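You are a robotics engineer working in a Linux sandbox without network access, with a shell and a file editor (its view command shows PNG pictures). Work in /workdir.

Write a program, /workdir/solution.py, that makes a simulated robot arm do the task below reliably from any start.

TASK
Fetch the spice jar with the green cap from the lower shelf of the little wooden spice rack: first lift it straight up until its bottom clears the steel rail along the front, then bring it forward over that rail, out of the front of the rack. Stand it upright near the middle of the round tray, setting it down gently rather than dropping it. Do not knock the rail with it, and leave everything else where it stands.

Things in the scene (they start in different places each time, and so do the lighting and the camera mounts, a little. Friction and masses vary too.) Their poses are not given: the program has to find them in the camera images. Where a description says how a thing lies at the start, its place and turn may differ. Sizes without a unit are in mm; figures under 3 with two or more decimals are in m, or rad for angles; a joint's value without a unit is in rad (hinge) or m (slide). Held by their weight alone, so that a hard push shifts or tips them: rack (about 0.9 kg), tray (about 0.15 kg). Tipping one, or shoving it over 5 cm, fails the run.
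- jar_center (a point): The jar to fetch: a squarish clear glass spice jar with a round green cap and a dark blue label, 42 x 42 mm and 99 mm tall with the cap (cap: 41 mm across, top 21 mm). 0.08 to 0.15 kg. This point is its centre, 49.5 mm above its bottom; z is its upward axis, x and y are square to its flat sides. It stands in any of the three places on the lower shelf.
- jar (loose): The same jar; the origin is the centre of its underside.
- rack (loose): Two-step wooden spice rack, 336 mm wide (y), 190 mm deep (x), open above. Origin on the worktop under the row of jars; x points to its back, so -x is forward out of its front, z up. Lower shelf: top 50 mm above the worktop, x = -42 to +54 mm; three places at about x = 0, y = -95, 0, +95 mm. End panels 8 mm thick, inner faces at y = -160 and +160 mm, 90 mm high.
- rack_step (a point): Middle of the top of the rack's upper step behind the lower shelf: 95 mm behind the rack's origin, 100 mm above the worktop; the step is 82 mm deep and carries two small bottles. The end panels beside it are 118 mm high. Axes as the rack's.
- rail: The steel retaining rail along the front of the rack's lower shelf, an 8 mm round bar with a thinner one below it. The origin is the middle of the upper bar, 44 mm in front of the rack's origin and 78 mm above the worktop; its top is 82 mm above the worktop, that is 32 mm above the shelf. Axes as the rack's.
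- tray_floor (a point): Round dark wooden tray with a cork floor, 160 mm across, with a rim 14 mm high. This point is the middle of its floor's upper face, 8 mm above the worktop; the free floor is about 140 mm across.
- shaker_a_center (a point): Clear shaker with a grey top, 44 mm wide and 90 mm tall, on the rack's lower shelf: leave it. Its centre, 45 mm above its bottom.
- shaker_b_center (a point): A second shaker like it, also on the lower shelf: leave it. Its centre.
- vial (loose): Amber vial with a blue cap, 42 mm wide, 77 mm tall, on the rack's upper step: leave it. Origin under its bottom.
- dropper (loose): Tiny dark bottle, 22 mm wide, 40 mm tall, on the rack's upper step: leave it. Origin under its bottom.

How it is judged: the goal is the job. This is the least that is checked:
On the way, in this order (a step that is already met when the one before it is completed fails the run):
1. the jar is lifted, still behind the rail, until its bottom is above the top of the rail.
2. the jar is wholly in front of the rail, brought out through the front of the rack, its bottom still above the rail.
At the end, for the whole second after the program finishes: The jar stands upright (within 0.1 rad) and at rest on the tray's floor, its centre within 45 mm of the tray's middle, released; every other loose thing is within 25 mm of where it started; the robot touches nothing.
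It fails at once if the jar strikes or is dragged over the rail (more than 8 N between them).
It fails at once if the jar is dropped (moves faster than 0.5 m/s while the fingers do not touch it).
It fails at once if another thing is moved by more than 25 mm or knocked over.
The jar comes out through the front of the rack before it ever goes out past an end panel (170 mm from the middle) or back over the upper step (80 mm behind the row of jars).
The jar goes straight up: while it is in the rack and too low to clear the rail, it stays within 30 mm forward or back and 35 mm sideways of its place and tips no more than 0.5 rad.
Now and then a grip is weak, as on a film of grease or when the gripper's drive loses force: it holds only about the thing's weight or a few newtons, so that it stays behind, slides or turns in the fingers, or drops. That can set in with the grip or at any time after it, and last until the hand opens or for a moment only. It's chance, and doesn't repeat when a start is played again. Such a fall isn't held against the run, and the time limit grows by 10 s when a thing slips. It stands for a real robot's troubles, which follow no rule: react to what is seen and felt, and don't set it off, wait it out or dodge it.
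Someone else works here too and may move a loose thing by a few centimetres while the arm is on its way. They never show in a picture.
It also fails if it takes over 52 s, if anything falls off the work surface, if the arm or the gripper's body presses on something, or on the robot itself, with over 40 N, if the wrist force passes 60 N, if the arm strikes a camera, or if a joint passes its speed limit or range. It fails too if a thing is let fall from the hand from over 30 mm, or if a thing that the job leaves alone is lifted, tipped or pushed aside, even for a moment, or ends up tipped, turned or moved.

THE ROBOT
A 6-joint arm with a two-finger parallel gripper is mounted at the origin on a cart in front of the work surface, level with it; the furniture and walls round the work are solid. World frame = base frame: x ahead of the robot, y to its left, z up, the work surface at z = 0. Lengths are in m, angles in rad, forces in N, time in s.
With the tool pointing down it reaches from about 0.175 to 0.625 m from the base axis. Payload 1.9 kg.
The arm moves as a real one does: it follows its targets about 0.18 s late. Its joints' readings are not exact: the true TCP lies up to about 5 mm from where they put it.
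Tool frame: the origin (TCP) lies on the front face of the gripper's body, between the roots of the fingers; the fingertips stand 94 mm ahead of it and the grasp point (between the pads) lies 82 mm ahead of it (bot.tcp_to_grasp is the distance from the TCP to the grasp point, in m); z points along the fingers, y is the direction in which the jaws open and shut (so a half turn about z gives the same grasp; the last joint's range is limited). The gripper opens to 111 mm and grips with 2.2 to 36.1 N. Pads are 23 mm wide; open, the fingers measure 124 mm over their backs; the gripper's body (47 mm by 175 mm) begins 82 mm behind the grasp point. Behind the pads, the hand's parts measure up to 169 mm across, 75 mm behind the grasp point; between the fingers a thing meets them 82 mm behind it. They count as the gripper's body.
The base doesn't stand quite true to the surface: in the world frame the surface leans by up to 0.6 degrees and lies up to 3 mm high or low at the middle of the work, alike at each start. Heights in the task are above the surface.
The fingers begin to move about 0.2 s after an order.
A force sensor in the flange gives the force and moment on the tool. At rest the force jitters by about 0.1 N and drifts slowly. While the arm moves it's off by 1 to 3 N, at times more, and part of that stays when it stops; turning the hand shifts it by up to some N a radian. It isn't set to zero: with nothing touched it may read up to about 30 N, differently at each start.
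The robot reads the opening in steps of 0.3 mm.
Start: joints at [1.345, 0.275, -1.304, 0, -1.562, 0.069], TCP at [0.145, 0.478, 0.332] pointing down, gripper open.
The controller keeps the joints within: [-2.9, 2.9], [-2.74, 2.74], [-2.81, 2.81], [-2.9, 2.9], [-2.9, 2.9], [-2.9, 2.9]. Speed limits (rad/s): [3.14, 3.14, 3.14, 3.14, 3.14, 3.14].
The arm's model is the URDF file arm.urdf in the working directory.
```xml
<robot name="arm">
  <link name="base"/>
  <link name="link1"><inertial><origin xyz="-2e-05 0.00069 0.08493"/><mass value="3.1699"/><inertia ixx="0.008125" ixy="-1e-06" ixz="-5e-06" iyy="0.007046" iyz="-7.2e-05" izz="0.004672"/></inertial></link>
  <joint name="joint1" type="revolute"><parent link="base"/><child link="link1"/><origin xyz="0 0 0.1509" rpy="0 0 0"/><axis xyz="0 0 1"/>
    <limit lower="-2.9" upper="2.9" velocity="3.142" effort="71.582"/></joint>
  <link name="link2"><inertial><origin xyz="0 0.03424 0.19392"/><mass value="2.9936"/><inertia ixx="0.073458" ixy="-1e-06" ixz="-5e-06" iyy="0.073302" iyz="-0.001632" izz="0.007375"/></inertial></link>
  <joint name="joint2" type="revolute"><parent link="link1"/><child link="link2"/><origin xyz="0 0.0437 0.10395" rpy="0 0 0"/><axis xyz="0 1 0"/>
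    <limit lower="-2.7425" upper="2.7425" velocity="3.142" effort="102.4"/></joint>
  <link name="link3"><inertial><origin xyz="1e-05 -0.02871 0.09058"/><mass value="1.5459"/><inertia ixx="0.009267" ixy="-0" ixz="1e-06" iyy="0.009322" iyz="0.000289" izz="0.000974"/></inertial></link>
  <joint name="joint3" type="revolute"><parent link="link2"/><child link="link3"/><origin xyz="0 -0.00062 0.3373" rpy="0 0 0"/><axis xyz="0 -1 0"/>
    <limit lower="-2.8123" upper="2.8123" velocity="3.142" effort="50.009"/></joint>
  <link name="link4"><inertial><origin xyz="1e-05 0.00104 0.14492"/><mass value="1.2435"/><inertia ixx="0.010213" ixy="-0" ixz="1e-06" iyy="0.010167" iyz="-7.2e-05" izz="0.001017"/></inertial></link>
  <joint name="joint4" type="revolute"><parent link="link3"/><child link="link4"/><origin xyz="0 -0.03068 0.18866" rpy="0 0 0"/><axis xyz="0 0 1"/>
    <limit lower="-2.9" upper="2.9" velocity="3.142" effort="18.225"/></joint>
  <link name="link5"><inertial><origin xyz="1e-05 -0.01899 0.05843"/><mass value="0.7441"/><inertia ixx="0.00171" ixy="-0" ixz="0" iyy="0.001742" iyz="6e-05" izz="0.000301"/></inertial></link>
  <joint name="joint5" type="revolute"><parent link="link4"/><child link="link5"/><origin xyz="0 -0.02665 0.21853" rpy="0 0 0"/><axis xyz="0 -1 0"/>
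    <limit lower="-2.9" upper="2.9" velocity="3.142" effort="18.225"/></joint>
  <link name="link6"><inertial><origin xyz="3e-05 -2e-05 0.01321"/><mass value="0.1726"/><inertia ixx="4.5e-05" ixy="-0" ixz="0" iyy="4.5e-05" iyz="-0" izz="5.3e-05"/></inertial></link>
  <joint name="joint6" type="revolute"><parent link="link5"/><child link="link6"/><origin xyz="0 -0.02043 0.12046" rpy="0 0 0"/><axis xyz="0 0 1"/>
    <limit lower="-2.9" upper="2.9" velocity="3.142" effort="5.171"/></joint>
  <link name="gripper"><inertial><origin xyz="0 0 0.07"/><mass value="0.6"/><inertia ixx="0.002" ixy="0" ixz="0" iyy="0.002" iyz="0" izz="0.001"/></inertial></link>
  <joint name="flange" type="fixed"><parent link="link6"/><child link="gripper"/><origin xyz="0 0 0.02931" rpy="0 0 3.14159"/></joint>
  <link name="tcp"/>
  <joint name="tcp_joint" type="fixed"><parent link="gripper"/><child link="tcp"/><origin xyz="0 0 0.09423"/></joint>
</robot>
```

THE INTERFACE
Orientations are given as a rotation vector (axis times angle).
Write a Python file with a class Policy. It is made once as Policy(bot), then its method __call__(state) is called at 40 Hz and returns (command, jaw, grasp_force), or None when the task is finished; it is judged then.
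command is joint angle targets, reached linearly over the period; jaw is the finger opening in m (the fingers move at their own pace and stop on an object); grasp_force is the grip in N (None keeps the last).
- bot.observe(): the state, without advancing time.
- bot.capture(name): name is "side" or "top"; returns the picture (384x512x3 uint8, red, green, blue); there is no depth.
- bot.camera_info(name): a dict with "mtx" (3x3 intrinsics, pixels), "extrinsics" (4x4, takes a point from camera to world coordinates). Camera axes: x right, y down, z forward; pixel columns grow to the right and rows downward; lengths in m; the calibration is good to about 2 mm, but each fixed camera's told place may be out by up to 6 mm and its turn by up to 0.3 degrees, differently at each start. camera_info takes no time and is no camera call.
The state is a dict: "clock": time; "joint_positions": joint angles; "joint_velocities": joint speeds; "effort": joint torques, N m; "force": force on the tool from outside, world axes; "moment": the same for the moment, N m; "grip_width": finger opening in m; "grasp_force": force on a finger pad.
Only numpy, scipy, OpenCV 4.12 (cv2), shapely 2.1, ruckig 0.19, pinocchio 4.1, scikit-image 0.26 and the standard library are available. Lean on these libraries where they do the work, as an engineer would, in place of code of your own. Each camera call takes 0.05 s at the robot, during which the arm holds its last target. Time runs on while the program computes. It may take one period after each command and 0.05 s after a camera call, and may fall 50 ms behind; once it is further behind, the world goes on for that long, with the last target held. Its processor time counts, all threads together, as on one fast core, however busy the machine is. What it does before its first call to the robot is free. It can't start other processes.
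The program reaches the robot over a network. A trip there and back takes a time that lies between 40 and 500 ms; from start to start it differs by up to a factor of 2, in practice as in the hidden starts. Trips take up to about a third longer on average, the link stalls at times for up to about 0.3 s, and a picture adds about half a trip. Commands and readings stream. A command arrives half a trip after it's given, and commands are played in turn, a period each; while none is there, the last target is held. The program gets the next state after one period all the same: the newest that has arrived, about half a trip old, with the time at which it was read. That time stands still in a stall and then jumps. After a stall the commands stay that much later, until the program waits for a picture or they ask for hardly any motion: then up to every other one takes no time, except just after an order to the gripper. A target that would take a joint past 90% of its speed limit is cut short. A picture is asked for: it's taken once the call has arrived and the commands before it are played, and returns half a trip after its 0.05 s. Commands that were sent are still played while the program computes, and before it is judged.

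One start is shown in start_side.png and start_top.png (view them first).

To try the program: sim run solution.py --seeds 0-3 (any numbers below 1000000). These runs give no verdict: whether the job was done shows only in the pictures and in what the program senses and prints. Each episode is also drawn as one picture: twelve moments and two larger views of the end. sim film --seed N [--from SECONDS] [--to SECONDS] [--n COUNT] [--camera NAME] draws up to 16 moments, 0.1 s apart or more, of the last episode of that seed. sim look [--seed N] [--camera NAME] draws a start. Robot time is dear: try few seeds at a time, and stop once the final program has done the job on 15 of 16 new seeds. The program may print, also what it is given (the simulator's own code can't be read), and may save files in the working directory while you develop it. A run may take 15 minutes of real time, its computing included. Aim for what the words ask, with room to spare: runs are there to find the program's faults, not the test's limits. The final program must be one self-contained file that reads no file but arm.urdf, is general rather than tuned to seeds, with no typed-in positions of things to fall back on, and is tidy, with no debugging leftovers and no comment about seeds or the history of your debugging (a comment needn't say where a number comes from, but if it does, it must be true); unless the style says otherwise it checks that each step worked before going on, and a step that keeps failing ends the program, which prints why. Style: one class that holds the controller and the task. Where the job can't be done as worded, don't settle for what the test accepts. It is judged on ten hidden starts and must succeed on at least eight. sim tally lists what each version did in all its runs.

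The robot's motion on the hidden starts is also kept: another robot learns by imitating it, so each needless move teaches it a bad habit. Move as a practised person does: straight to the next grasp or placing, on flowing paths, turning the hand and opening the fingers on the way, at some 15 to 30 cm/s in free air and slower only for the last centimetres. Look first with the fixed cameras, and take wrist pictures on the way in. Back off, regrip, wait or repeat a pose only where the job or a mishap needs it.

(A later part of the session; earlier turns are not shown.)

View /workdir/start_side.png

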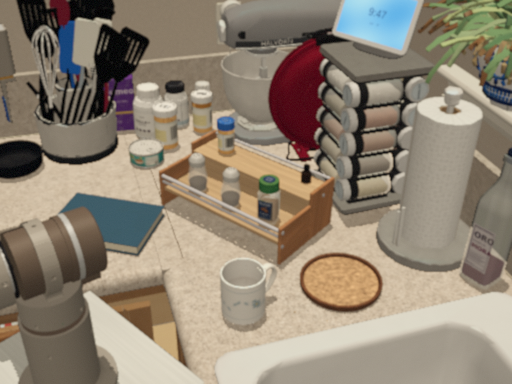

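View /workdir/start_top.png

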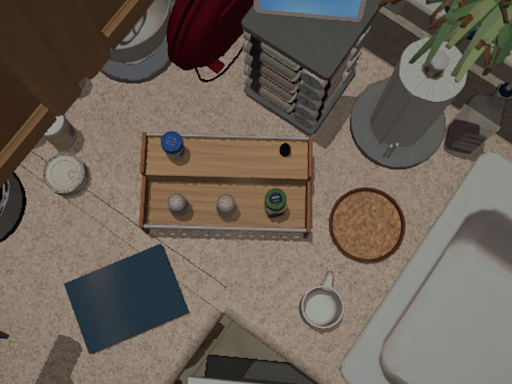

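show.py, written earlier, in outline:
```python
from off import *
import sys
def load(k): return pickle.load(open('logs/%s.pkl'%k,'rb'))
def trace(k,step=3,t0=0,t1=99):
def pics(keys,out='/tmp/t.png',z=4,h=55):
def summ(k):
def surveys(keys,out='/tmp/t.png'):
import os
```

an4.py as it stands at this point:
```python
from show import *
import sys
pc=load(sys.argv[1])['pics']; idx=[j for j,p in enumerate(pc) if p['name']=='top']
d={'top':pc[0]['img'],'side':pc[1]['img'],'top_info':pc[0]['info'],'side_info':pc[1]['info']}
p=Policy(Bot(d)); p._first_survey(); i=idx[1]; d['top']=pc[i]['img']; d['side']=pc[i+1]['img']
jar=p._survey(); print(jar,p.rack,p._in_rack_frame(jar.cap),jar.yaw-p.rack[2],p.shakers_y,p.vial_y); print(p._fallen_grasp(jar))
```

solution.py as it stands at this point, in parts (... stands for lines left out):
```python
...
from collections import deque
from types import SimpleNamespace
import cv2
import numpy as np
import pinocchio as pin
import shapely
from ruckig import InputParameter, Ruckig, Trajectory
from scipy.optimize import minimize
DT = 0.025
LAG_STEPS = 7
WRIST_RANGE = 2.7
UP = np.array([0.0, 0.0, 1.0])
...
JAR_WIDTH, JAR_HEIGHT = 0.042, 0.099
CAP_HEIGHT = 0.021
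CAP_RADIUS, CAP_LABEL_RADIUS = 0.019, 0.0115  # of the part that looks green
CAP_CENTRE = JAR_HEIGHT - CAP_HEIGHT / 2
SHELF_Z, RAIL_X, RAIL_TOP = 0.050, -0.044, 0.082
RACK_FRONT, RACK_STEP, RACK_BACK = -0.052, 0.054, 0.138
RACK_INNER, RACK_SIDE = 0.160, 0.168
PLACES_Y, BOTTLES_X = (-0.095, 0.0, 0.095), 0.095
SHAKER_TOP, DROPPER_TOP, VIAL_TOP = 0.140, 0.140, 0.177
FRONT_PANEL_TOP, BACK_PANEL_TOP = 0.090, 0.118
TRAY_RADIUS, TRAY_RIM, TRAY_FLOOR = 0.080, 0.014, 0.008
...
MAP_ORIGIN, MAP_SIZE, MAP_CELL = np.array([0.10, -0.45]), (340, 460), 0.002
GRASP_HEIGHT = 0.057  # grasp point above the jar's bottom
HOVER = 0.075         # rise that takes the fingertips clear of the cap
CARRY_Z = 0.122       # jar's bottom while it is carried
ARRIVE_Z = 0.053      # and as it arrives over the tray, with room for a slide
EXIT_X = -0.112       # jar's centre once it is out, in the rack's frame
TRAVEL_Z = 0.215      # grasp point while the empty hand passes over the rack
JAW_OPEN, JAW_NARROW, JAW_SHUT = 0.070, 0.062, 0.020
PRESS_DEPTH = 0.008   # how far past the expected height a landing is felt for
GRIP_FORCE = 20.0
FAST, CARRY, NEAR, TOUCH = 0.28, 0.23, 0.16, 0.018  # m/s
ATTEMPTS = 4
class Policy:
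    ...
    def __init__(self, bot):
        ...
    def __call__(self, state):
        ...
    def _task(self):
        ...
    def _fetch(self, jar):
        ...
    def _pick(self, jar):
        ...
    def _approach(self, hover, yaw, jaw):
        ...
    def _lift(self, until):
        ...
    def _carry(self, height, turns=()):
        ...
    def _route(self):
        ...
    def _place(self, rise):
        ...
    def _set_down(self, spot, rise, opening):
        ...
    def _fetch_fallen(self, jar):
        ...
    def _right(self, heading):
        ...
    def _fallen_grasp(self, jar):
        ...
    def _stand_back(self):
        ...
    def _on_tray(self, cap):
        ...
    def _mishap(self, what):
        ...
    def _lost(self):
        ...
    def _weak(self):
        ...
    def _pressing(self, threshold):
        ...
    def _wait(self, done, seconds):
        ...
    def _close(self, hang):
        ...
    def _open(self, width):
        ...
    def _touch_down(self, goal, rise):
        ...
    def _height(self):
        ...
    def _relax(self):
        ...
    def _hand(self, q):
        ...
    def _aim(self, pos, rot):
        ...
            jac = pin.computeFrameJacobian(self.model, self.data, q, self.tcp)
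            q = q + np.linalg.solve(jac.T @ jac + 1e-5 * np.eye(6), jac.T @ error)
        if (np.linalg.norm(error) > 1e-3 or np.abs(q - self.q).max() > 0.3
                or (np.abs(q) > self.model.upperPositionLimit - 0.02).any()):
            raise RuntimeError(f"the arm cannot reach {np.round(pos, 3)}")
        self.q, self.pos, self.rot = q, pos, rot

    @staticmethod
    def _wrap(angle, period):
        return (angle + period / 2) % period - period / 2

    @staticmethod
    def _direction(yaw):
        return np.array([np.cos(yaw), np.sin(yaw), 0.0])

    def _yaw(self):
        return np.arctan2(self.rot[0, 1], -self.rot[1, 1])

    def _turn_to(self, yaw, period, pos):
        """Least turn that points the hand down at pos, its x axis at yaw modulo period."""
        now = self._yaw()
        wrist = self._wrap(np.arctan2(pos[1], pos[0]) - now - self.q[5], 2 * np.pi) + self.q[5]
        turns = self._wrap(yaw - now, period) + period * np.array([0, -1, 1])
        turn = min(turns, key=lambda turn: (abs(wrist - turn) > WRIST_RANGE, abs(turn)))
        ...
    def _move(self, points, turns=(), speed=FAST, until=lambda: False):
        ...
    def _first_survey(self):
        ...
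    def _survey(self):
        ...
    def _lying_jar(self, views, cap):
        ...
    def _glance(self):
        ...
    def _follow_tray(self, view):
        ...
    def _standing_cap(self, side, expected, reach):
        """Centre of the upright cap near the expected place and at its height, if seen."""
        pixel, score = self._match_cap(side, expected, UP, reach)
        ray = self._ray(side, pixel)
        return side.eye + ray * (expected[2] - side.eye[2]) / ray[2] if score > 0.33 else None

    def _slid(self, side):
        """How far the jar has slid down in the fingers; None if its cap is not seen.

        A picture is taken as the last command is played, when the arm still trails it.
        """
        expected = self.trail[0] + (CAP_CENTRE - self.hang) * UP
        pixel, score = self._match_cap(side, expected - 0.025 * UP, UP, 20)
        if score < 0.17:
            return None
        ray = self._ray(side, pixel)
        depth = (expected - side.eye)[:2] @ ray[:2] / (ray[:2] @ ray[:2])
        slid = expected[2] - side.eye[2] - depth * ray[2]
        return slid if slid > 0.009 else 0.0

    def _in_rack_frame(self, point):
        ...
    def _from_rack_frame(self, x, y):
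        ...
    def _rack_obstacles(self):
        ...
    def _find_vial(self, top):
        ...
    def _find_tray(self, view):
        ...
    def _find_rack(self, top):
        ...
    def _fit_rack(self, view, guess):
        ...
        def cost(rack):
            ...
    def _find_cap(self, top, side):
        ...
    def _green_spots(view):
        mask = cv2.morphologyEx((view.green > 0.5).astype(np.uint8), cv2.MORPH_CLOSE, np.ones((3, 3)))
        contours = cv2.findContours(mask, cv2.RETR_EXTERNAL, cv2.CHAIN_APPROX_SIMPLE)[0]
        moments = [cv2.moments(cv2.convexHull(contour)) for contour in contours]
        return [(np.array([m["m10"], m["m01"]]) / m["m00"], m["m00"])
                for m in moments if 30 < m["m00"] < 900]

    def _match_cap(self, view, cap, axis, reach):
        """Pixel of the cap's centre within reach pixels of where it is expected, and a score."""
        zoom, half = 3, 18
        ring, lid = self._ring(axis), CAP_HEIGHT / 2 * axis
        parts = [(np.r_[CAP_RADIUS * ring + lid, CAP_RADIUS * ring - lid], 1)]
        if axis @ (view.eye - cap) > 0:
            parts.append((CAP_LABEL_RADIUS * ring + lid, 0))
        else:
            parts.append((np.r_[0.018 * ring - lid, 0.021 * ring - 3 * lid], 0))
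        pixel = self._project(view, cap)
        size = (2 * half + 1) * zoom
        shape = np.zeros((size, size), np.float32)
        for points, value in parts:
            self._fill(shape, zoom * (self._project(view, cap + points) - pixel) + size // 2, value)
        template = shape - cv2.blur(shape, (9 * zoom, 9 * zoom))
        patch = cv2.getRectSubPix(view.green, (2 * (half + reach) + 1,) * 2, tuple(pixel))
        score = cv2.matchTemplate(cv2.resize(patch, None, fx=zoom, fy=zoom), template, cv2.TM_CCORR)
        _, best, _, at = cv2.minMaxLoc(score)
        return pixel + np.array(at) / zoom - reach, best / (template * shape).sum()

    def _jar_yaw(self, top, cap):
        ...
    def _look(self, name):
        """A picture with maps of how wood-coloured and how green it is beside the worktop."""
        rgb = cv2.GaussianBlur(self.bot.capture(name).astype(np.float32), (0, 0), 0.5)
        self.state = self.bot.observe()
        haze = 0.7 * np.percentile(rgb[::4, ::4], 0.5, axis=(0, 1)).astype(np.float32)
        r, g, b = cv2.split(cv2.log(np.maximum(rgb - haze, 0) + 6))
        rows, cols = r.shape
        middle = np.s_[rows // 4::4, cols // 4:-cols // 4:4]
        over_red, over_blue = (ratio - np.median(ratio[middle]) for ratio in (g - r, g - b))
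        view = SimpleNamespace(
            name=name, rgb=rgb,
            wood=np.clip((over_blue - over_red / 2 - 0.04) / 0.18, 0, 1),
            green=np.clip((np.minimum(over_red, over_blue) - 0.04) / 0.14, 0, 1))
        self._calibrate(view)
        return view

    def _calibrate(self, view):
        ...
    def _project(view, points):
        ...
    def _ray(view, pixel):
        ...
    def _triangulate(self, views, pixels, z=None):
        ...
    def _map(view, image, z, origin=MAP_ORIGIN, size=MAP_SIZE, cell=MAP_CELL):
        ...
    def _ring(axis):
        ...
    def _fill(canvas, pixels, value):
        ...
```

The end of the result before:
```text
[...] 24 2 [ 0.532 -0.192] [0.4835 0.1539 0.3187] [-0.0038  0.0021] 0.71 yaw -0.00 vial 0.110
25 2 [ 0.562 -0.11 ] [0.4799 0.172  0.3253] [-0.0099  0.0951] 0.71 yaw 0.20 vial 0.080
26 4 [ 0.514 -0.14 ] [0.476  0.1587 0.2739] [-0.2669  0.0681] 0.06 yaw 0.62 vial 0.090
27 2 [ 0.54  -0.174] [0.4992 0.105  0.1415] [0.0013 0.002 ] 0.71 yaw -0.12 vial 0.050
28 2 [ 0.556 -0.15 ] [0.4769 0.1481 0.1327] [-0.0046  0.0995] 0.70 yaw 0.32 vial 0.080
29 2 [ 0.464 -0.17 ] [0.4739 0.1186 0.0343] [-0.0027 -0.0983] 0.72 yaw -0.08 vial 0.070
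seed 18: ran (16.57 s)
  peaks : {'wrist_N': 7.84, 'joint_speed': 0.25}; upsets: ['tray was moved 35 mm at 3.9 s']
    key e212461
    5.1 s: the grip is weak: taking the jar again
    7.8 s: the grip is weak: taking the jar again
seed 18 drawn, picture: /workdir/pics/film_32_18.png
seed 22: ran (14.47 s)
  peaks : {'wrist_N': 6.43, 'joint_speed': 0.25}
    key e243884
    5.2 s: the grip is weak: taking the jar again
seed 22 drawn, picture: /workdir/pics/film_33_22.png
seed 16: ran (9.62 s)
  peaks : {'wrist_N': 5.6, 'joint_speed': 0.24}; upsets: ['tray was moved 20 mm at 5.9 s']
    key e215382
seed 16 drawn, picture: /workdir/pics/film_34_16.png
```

```bash
cd /workdir; python3 - <<'E'
from show import *
for k in keys('e'): summ(k)
pc=load('c212461')['pics']
ims=[(s,c,cv2.imread('looks/%s_%d.png'%(c,s))[:,:,::-1]) for s in range(10,30) for c in('top','side')]
for s,c,im in ims:
    p=Policy(Bot({c:im,c+'_info':pc[0]['info']})); v=p._look(c)
    sp=[(tuple(int(x) for x in a),int(ar),int(cv2.getRectSubPix(v.green,(25,25),tuple(a)).sum())) for a,ar in p._green_spots(v) if not(a[0]>330 and a[1]<120)]
    if len(sp)!=1: print(s,c,sp)
pics(keys('e'),z=2)
E
```

View /tmp/t.png

```text
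e212461 | 0.00 jaw=70 | 3.77 jaw=20 4.22 w49.3 g0.3 4.25 w46.3 g0.0 4.28 w43.1 g0.1 4.30 w41.2 g19.9 | 4.75 jaw=46 | 4.83 jaw=20 4.83 w41.2 g19.9 5.12 w42.8 g0.0 5.14 w40.6 g0.0 5.17 w38.2 g0.0 5.19 w35.2 g0.0 5.22 w32.5 g0.0 | 5.24 jaw=70 | 6.98 jaw=20 7.51 w40.9 g20.0 7.73 w40.9 g8.4 7.88 w40.9 g20.0 | 8.70 jaw=70 | 9.32 jaw=20 9.85 w40.9 g20.0 | 14.08 jaw=70
e243884 | 0.00 jaw=70 | 3.62 jaw=20 4.09 w48.2 g0.9 4.12 w45.3 g0.0 4.14 w42.0 g0.0 4.17 w40.9 g20.0 | 4.44 jaw=46 | 4.47 jaw=20 4.47 w40.9 g20.0 | 6.67 jaw=70 | 7.47 jaw=20 8.03 w40.9 g20.0 10.03 w40.9 g11.7 10.08 w40.9 g9.2 10.11 w40.9 g20.0 | 11.97 jaw=70
e215382 | 0.00 jaw=70 | 3.37 jaw=20 3.92 w40.9 g20.0 | 6.93 jaw=46 | 6.98 jaw=20 6.98 w40.9 g20.0 7.25 w43.6 g0.0 7.30 w41.7 g0.1 7.33 w40.6 g20.0 | 7.38 jaw=70
10 top [((6, 236), 51, 38), ((255, 194), 386, 265), ((227, 151), 71, 72), ((198, 55), 42, 40), ((221, 56), 439, 133)]
10 side [((268, 177), 250, 188), ((110, 4), 43, 36)]
11 top [((14, 231), 103, 33), ((174, 217), 425, 301), ((279, 168), 82, 67), ((238, 59), 351, 64)]
11 side [((200, 158), 239, 218), ((328, 42), 52, 42), ((100, 10), 802, 217), ((45, 14), 662, 202)]
12 top [((198, 207), 398, 275), ((214, 156), 75, 57), ((234, 80), 31, 35), ((232, 58), 213, 69)]
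12 side [((208, 168), 271, 239), ((50, 117), 38, 28), ((98, 110), 41, 30), ((101, 71), 326, 99), ((116, 41), 227, 73), ((93, 17), 43, 48), ((73, 16), 48, 32), ((93, 5), 66, 62)]
13 top [((150, 209), 439, 303), ((240, 126), 81, 88), ((234, 45), 392, 78)]
13 side [((168, 156), 253, 223), ((104, 65), 812, 122), ((94, 21), 34, 23)]
14 top [((13, 222), 164, 36), ((154, 209), 430, 299), ((252, 136), 84, 71), ((186, 82), 52, 28), ((234, 62), 447, 77)]
14 side [((179, 142), 262, 228), ((109, 26), 77, 41)]
15 top [((252, 196), 450, 267), ((228, 147), 72, 49), ((245, 78), 30, 44), ((244, 59), 113, 70), ((242, 37), 109, 47)]
16 top [((229, 192), 392, 266), ((268, 138), 71, 44), ((241, 51), 207, 56)]
16 side [((238, 152), 280, 244), ((131, 47), 59, 71), ((144, 20), 132, 54)]
17 top [((210, 197), 404, 277), ((243, 144), 73, 65), ((233, 53), 317, 58), ((230, 26), 45, 47)]
17 side [((228, 154), 256, 224), ((147, 144), 31, 24)]
18 top [((1, 194), 33, 84), ((280, 194), 402, 279), ((267, 151), 82, 62), ((247, 71), 32, 29), ((246, 45), 75, 33)]
18 side [((272, 178), 292, 255), ((139, 150), 31, 26), ((125, 64), 97, 37), ((101, 62), 77, 36), ((117, 34), 54, 31)]
19 top [((243, 213), 414, 268), ((252, 168), 76, 87), ((231, 60), 418, 92)]
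19 side [((240, 178), 290, 253), ((111, 32), 78, 34)]
20 top [((136, 218), 426, 308), ((222, 155), 88, 89), ((182, 66), 407, 60), ((225, 56), 466, 161)]
20 side [((168, 153), 247, 215), ((104, 75), 154, 70), ((98, 64), 66, 65), ((113, 62), 35, 86), ((120, 51), 38, 50)]
21 top [((8, 238), 161, 35), ((258, 202), 452, 266), ((39, 160), 53, 53), ((230, 78), 186, 108)]
21 side [((272, 182), 292, 260), ((53, 120), 46, 28), ((110, 71), 38, 56), ((123, 74), 145, 79), ((122, 40), 75, 64), ((141, 41), 174, 75), ((94, 4), 164, 65)]
22 top [((283, 209), 389, 269), ((269, 162), 72, 51), ((240, 67), 39, 33), ((238, 50), 89, 34)]
23 top [((218, 184), 405, 292), ((253, 144), 83, 63), ((177, 69), 65, 22)]
23 side [((242, 159), 275, 240), ((127, 61), 40, 48), ((111, 62), 90, 79), ((102, 55), 30, 63), ((116, 45), 69, 75)]
24 top [((204, 194), 398, 269), ((249, 139), 46, 30), ((240, 56), 106, 37)]
24 side [((217, 167), 265, 225), ((122, 76), 199, 74), ((114, 61), 54, 63), ((114, 47), 109, 57), ((95, 19), 167, 58), ((38, 26), 233, 82), ((24, 14), 50, 45), ((35, 11), 39, 57)]
25 top [((149, 211), 413, 288), ((206, 144), 75, 73), ((218, 62), 101, 66)]
26 top [((195, 348), 31, 81), ((10, 217), 355, 32), ((253, 188), 390, 273), ((251, 136), 74, 69)]
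26 side [((272, 180), 277, 235), ((125, 63), 32, 56), ((147, 36), 44, 35), ((125, 5), 55, 45)]
27 top [((229, 185), 388, 271), ((248, 139), 77, 49), ((229, 46), 288, 54)]
27 side [((245, 163), 279, 248), ((105, 51), 40, 38), ((42, 8), 74, 73), ((33, 13), 64, 61)]
28 top [((156, 202), 418, 288), ((251, 151), 75, 51), ((213, 60), 57, 43), ((209, 41), 129, 62)]
28 side [((205, 143), 246, 216), ((129, 58), 176, 71), ((113, 58), 418, 94), ((128, 37), 122, 77), ((116, 24), 62, 50), ((108, 5), 71, 52), ((83, 3), 63, 40)]
29 top [((273, 200), 392, 271), ((240, 148), 74, 59), ((239, 82), 71, 38), ((238, 58), 196, 61)]
```

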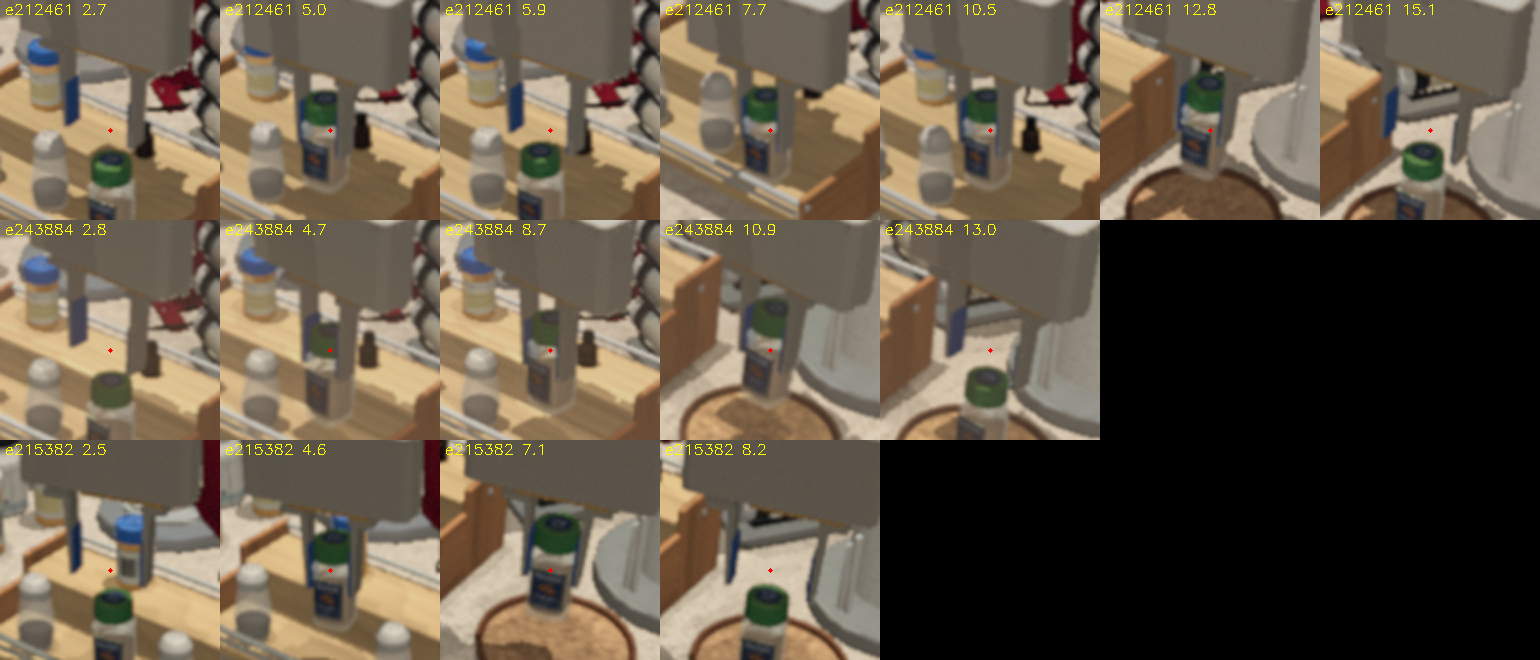

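```bash
cd /workdir; python3 - <<'E'
s=open('solution.py').read()
def rep(a,b):
    global s
    assert s.count(a)==1,a
    s=s.replace(a,b)
rep('''        view = SimpleNamespace(
''','''        lit = np.clip((g - np.log(18)) / 0.4, 0, 1).astype(np.float32)
        view = SimpleNamespace(
''')
rep("green=np.clip((np.minimum","green=lit * np.clip((np.minimum")
i=s.index("    @staticmethod\n    def _green_spots"); j=s.index("    def _match_cap")
s=s[:i]+'''    @staticmethod
    def _green_spots(view):
        """Middle and area of each green patch of about the cap's size."""
        mask = cv2.morphologyEx((view.green > 0.5).astype(np.uint8), cv2.MORPH_OPEN, np.ones((2, 2)))
        boxes = cv2.connectedComponentsWithStats(mask)[2][1:]
        return [(box[:2] + box[2:4] / 2 - 1, box[4]) for box in boxes if 40 < box[4] < 600]

'''+s[j:]
open('solution.py','w').write(s)
E
python3 - <<'E'
from show import *
pc=load('c212461')['pics']
ims=[(s,c,cv2.imread('looks/%s_%d.png'%(c,s))[:,:,::-1]) for s in range(10,30) for c in('top','side')]
A=[]
for s,c,im in ims:
    p=Policy(Bot({c:im,c+'_info':pc[0]['info']})); v=p._look(c)
    sp=[(tuple(int(x) for x in a),int(ar)) for a,ar in p._green_spots(v) if not(a[0]>330 and a[1]<120)]
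    if len(sp)!=1: print(s,c,sp)
    else: A.append(sp[0][1])
print(min(A),max(A))
# darkest caps and match scores over all logged runs
for f in sorted(glob.glob('old/*.pkl')+glob.glob('logs/[ace]*.pkl')):
    L=pickle.load(open(f,'rb')); pc=L['pics']; S=L['steps']
    d={'top':pc[0]['img'],'side':pc[1]['img'],'top_info':pc[0]['info'],'side_info':pc[1]['info']}
    p=Policy(Bot(d)); jar=p._first_survey(); o=[]
    for j in range(2,len(pc)):
        if pc[j]['name']=='top': break
        d['side']=pc[j]['img']; v=p._look('side'); h=p._hand(S[pc[j]['k']-8][1][0])[0]; held=pc[j]['state']['grasp_force']>1
        e=h+(CAP_CENTRE-.057-.025)*UP if held else np.r_[h[:2],.1385 if h[2]>.16 else .0965]
        o.append('%s%.2f'%('H' if held else 's',p._match_cap(v,e,UP,20)[1]))
        if held: p.hang=.057; p.trail=[h]; o[-1]+='(%s)'%p._slid(v)
    print(f,jar.cap,' '.join(o))
E
python3 an4.py c212461; python3 an4.py b241767;python3 an4.py d240491
```

```text
10 top [((227, 151), 74), ((255, 195), 262)]
13 top [((241, 127), 94), ((151, 210), 305)]
15 top [((229, 146), 45), ((253, 194), 263)]
17 top [((244, 145), 62), ((211, 197), 275)]
19 top [((253, 168), 88), ((244, 213), 270)]
25 top [((207, 145), 85), ((149, 212), 284)]
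26 top [((251, 137), 65), ((253, 188), 268)]
190 303
logs/a215382.pkl [0.4808 0.0958 0.1385] s0.66 H0.58(0.0) H0.69(0.0) s0.70
logs/a217785.pkl [0.47   0.2402 0.1385] s0.71 H0.58(0.0)
logs/a221551.pkl [0.4821 0.0549 0.1385] s0.65 H0.39(0.0) s0.49
logs/a222515.pkl [0.4577 0.1489 0.1385] s0.65 H0.38(0.0)
logs/a241767.pkl [0.4493 0.2521 0.1385] s0.69 H0.59(0.0)
logs/a247973.pkl [0.4415 0.2539 0.1385] s0.70 s0.57 H0.50(0.0) H0.72(0.0) s0.76
logs/c212461.pkl [0.4876 0.0105 0.1385] s0.75 s0.10
logs/c238716.pkl [0.4661 0.1319 0.1385] s0.67 H0.48(0.0) H0.46(0.0) H0.70(0.0) s0.76
logs/c241767.pkl [0.4493 0.2521 0.1385] s0.69 H0.59(0.0)
logs/e212461.pkl [0.4876 0.0105 0.1385] s0.75 s0.10 s0.64 H0.50(0.0) H0.44(0.0) H0.64(0.0) s0.68
logs/e215382.pkl [0.4808 0.0958 0.1385] s0.66 H0.58(0.0) s0.15 s0.76
logs/e243884.pkl [ 0.475  -0.0091  0.1385] s0.36 H0.29(0.015157509627575894) H0.31(0.0) H0.48(0.0) s0.67
old/215547.pkl [0.4861 0.1246 0.1385] s0.70 H0.43(0.0) H0.68(0.0) s0.77
old/216837.pkl [0.4882 0.1499 0.1385] s0.52 H0.57(0.0) H0.60(0.0) s0.67
old/217936.pkl [0.4831 0.0577 0.1385] s0.66 H0.41(0.0) H0.68(0.0) s0.72
old/218958.pkl [0.4526 0.2009 0.1385] s0.69 H0.36(0.0) H0.57(0.0) s0.76
old/225713.pkl [0.474  0.1207 0.1385] s0.70 H0.49(0.0) H0.71(0.0) s0.73
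old/227590.pkl [0.4815 0.2042 0.1385] s0.67 H0.49(0.0) H0.70(0.0) s0.79
old/230534.pkl [0.4835 0.0278 0.1385] s0.50 H0.50(0.0) H0.57(0.0) s0.67
old/241423.pkl [0.4852 0.2223 0.1385] s0.65 H0.41(0.0) H0.57(0.0) s0.74
old/241630.pkl [0.4695 0.0133 0.1385] s0.60 H0.49(0.0) H0.60(0.0) s0.70
old/242754.pkl [0.4704 0.1426 0.1385] s0.54 H0.51(0.0) H0.43(0.0) s0.49
old/242859.pkl [0.4923 0.0369 0.1385] s0.56 s0.52 s0.00 s0.00
old/243625.pkl [0.4809 0.2246 0.1385] s0.59 H0.37(0.0) H0.50(0.0) s0.71
namespace(upright=False, cap=array([ 0.4929, -0.0034,  0.0709]), yaw=np.float64(-1.5707963267948966)) [0.488  0.1033 0.0095] [ 0.0039 -0.1068] -1.580322247252592 [0.0, 0.095] 0.09
(array([0.4929, 0.0356, 0.0739]), np.float64(0.0))
namespace(upright=False, cap=array([ 0.458 , -0.0508,  0.0336]), yaw=np.float64(-1.0471975511965979)) [0.4773 0.1616 0.2893] [-0.0791 -0.1981] -1.3364877232063783 [0.0, -0.095] 0.07999999999999999
(array([ 0.456 , -0.0474,  0.0366]), np.float64(0.035))
namespace(upright=False, cap=array([0.3583, 0.1123, 0.0211]), yaw=np.float64(1.3962634015954638)) [0.492  0.1256 0.0112] [-0.1339 -0.0117] 1.3851084433950875 [0.0, 0.095] 0.04500000000000001
(array([0.3515, 0.0739, 0.0241]), np.float64(0.0))
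```

```bash
cd /workdir; cat > an5.py <<'E'
from show import *
T=[]
for f in ['logs/e243884.pkl','old/230534.pkl','old/216837.pkl','old/242754.pkl','old/218958.pkl']:
    L=pickle.load(open(f,'rb')); pc=L['pics']
    d={'top':pc[0]['img'],'side':pc[1]['img'],'top_info':pc[0]['info'],'side_info':pc[1]['info']}
    p=Policy(Bot(d)); jar=p._first_survey(); R=[]
    for j in (1,2,3):
        d['side']=pc[j]['img']; v=p._look('side'); u=p._project(v,jar.cap+(j==3)*.055*UP)
        cut=lambda x:cv2.resize(cv2.getRectSubPix(x,(50,44),tuple(u)),None,fx=5,fy=5,interpolation=0)
        R+= [cut(v.rgb[:,:,::-1].astype(np.uint8)),np.dstack([cut(v.green)*255]*3).astype(np.uint8)]
        if j==2: print(f,(p._standing_cap(v,jar.cap,26)-jar.cap)*1000,p._match_cap(v,jar.cap,UP,26)[1])
    T.append(np.hstack(R))
cv2.imwrite('/tmp/t.png',np.vstack(T))
E
python3 an5.py
```

View /tmp/t.png

```text
logs/e243884.pkl [-0.  0.  0.] 0.35509318
old/230534.pkl [0.9347 0.8484 0.    ] 0.5027237
old/216837.pkl [ 0. -0.  0.] 0.5029263
old/242754.pkl [-0. -0. -0.] 0.52827704
old/218958.pkl [0. 0. 0.] 0.6597966
```

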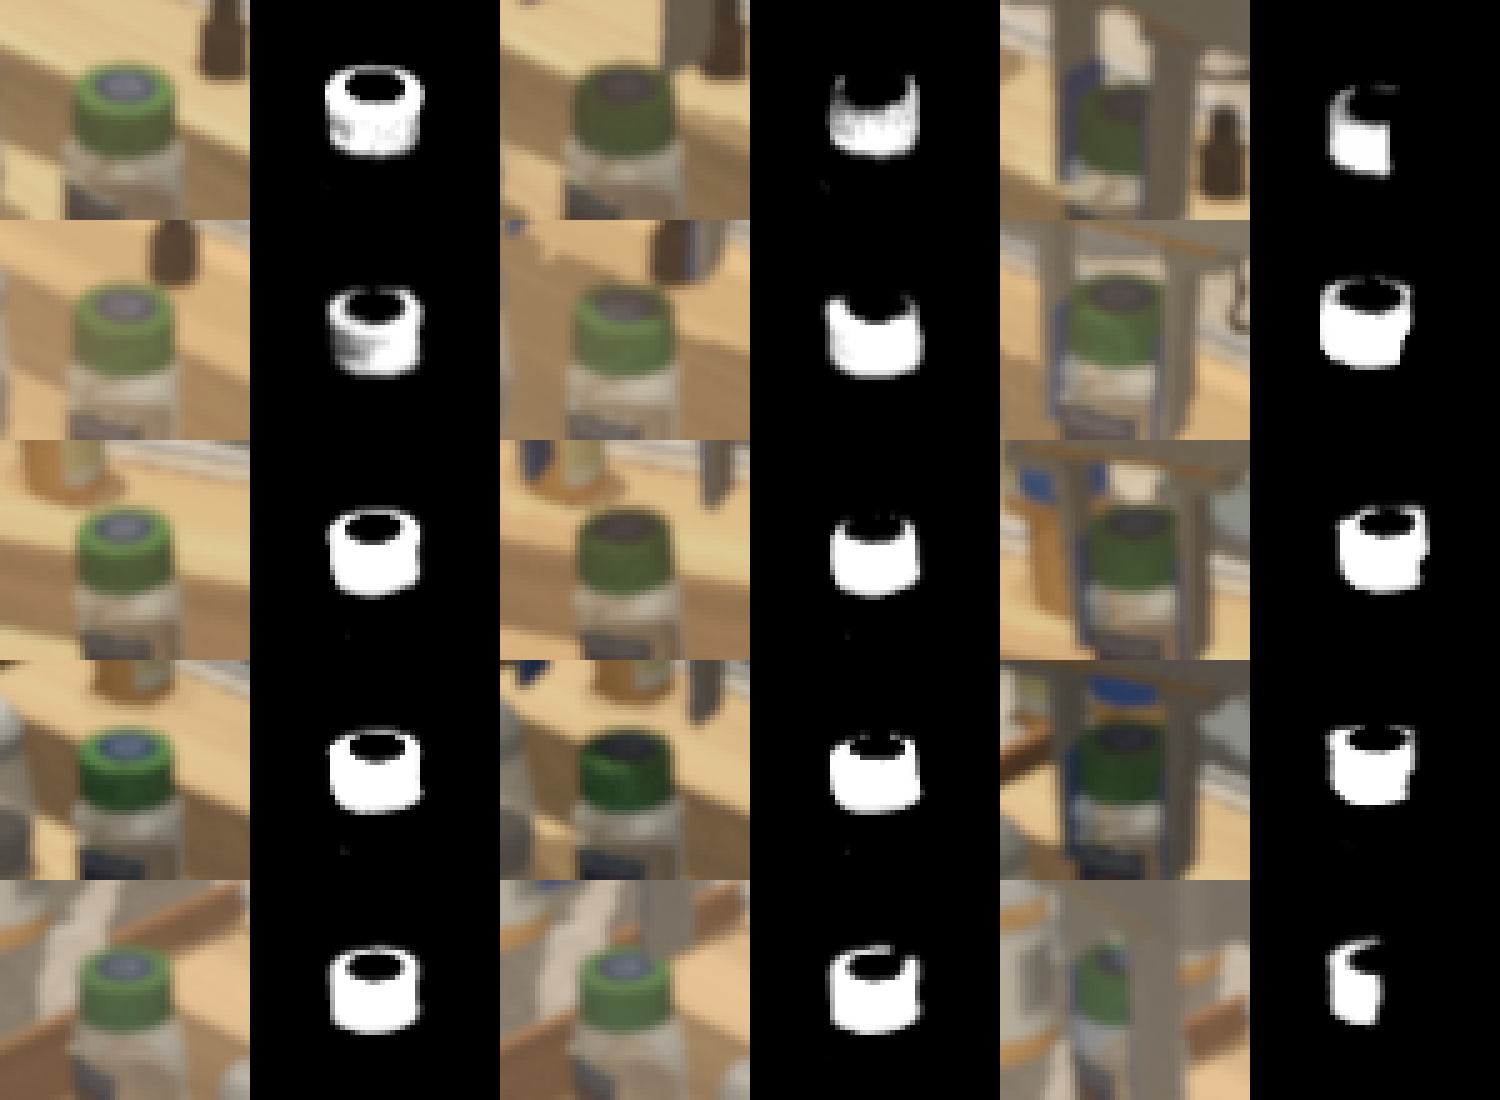

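```bash
cd /workdir; for s in $(seq 30 89); do for c in top side; do f=$(sim look --seed $s --camera $c | awk '{print $2}'); mv $f looks/${c}_$s.png; done; done
sed -i 's|over_blue) - 0.04) / 0.14|over_blue) - 0.03) / 0.11|; s/if score > 0.33 else/if score > 0.22 else/; s/if score < 0.17:/if score < 0.16:/' solution.py
cat > an6.py <<'E'
from show import *
pc=load('c212461')['pics']; R=[]
for s in range(10,90):
    d={c:cv2.imread('looks/%s_%d.png'%(c,s))[:,:,::-1] for c in('top','side')}; d['top_info']=pc[0]['info']; d['side_info']=pc[1]['info']
    p=Policy(Bot(d)); o=[]
    for c in('top','side'):
        v=p._look(c); sp=sorted([(ar,tuple(a)) for a,ar in p._green_spots(v) if not(a[0]>330 and a[1]<120)],reverse=True)
        r=p._ray(v,sp[0][1]); cap=v.eye+r*(.1385-v.eye[2])/r[2]; u,sc=p._match_cap(v,cap,UP,8); o+=[sp[0][0],sp[1][0] if len(sp)>1 else 0,sc]
        tr=p._find_tray(v); assert tr is not None
        if c=='top':
            r=p._ray(v,u); cap=v.eye+r*(.1385-v.eye[2])/r[2]; p.tray=tr; p.rack=p._find_rack(v); x,y=p._in_rack_frame(cap); o+=[x,min(abs(y-k) for k in PLACES_Y),p._jar_yaw(v,cap)-p.rack[2],p.rack[2],cap[1]]
    R.append([s]+o)
R=np.array(R); print('seed, top area, 2nd, score, x, dy, yaw, rackyaw, y, side area, 2nd, score'); print(R.min(0)); print(R.max(0)); print(R[np.argsort(R[:,-1])[:5]]); print(R[np.argsort(-R[:,2])[:3]]); print(R[np.argsort(-R[:,8])[:3]]);print(R[np.argsort(R[:,6]+R[:,7])[:3]])
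E
python3 an6.py; python3 an5.py
```

```text
seed, top area, 2nd, score, x, dy, yaw, rackyaw, y, side area, 2nd, score
[ 10.     231.       0.       0.6613  -0.0149   0.      -0.2373  -0.1096
  -0.0018 211.       0.       0.607 ]
[ 89.     323.     182.       0.784    0.0021   0.0085   0.3484   0.3676
   0.2828 277.       0.       0.8103]
[[ 10.     281.      87.       0.7278  -0.0047   0.0005   0.2627   0.116
    0.0567 214.       0.       0.607 ]
 [ 26.     282.      86.       0.7127  -0.0062   0.0042   0.0827   0.2739
    0.0616 234.       0.       0.6659]
 [ 21.     301.     108.       0.7483  -0.0005   0.0035  -0.1187   0.058
    0.049  257.       0.       0.673 ]
 [ 86.     302.     106.       0.7095  -0.0101   0.0005  -0.0023   0.0749
    0.0248 271.       0.       0.6765]
 [ 77.     288.       0.       0.7109  -0.0098   0.0027  -0.1695   0.1637
    0.1481 239.       0.       0.6787]]
[[ 71.     231.     182.       0.7285  -0.0087   0.0034   0.1376   0.036
    0.0109 233.       0.       0.6861]
 [ 42.     320.     145.       0.685   -0.0011   0.0003   0.0975  -0.029
    0.0558 265.       0.       0.7466]
 [ 68.     304.     136.       0.7255  -0.0077   0.0061   0.3072   0.0383
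    0.1126 253.       0.       0.7425]]
[[ 20.     321.       0.       0.6625  -0.0085   0.0004   0.2632   0.2239
    0.2828 214.       0.       0.6999]
 [ 43.     294.       0.       0.723   -0.0096   0.0031   0.2591   0.1134
    0.2766 218.       0.       0.7042]
 [ 84.     305.       0.       0.6733  -0.0061   0.0064   0.3033   0.1206
    0.2721 229.       0.       0.7208]]
[[ 52.     293.       0.       0.6756  -0.004    0.0068  -0.2373   0.095
    0.1461 241.       0.       0.7396]
 [ 38.     317.      54.       0.6693  -0.0049   0.0034  -0.2331   0.0981
    0.2572 225.       0.       0.7438]
 [ 11.     312.       0.       0.6668   0.0003   0.0033  -0.1537   0.0314
    0.2095 222.       0.       0.6863]]
logs/e243884.pkl [-0. -0.  0.] 0.44760817
old/230534.pkl [ 1.3965  0.3739 -0.    ] 0.5448757
old/216837.pkl [ 0. -0.  0.] 0.5354155
old/242754.pkl [-1.0006 -1.0504  0.    ] 0.55168927
old/218958.pkl [0. 0. 0.] 0.68261164
```

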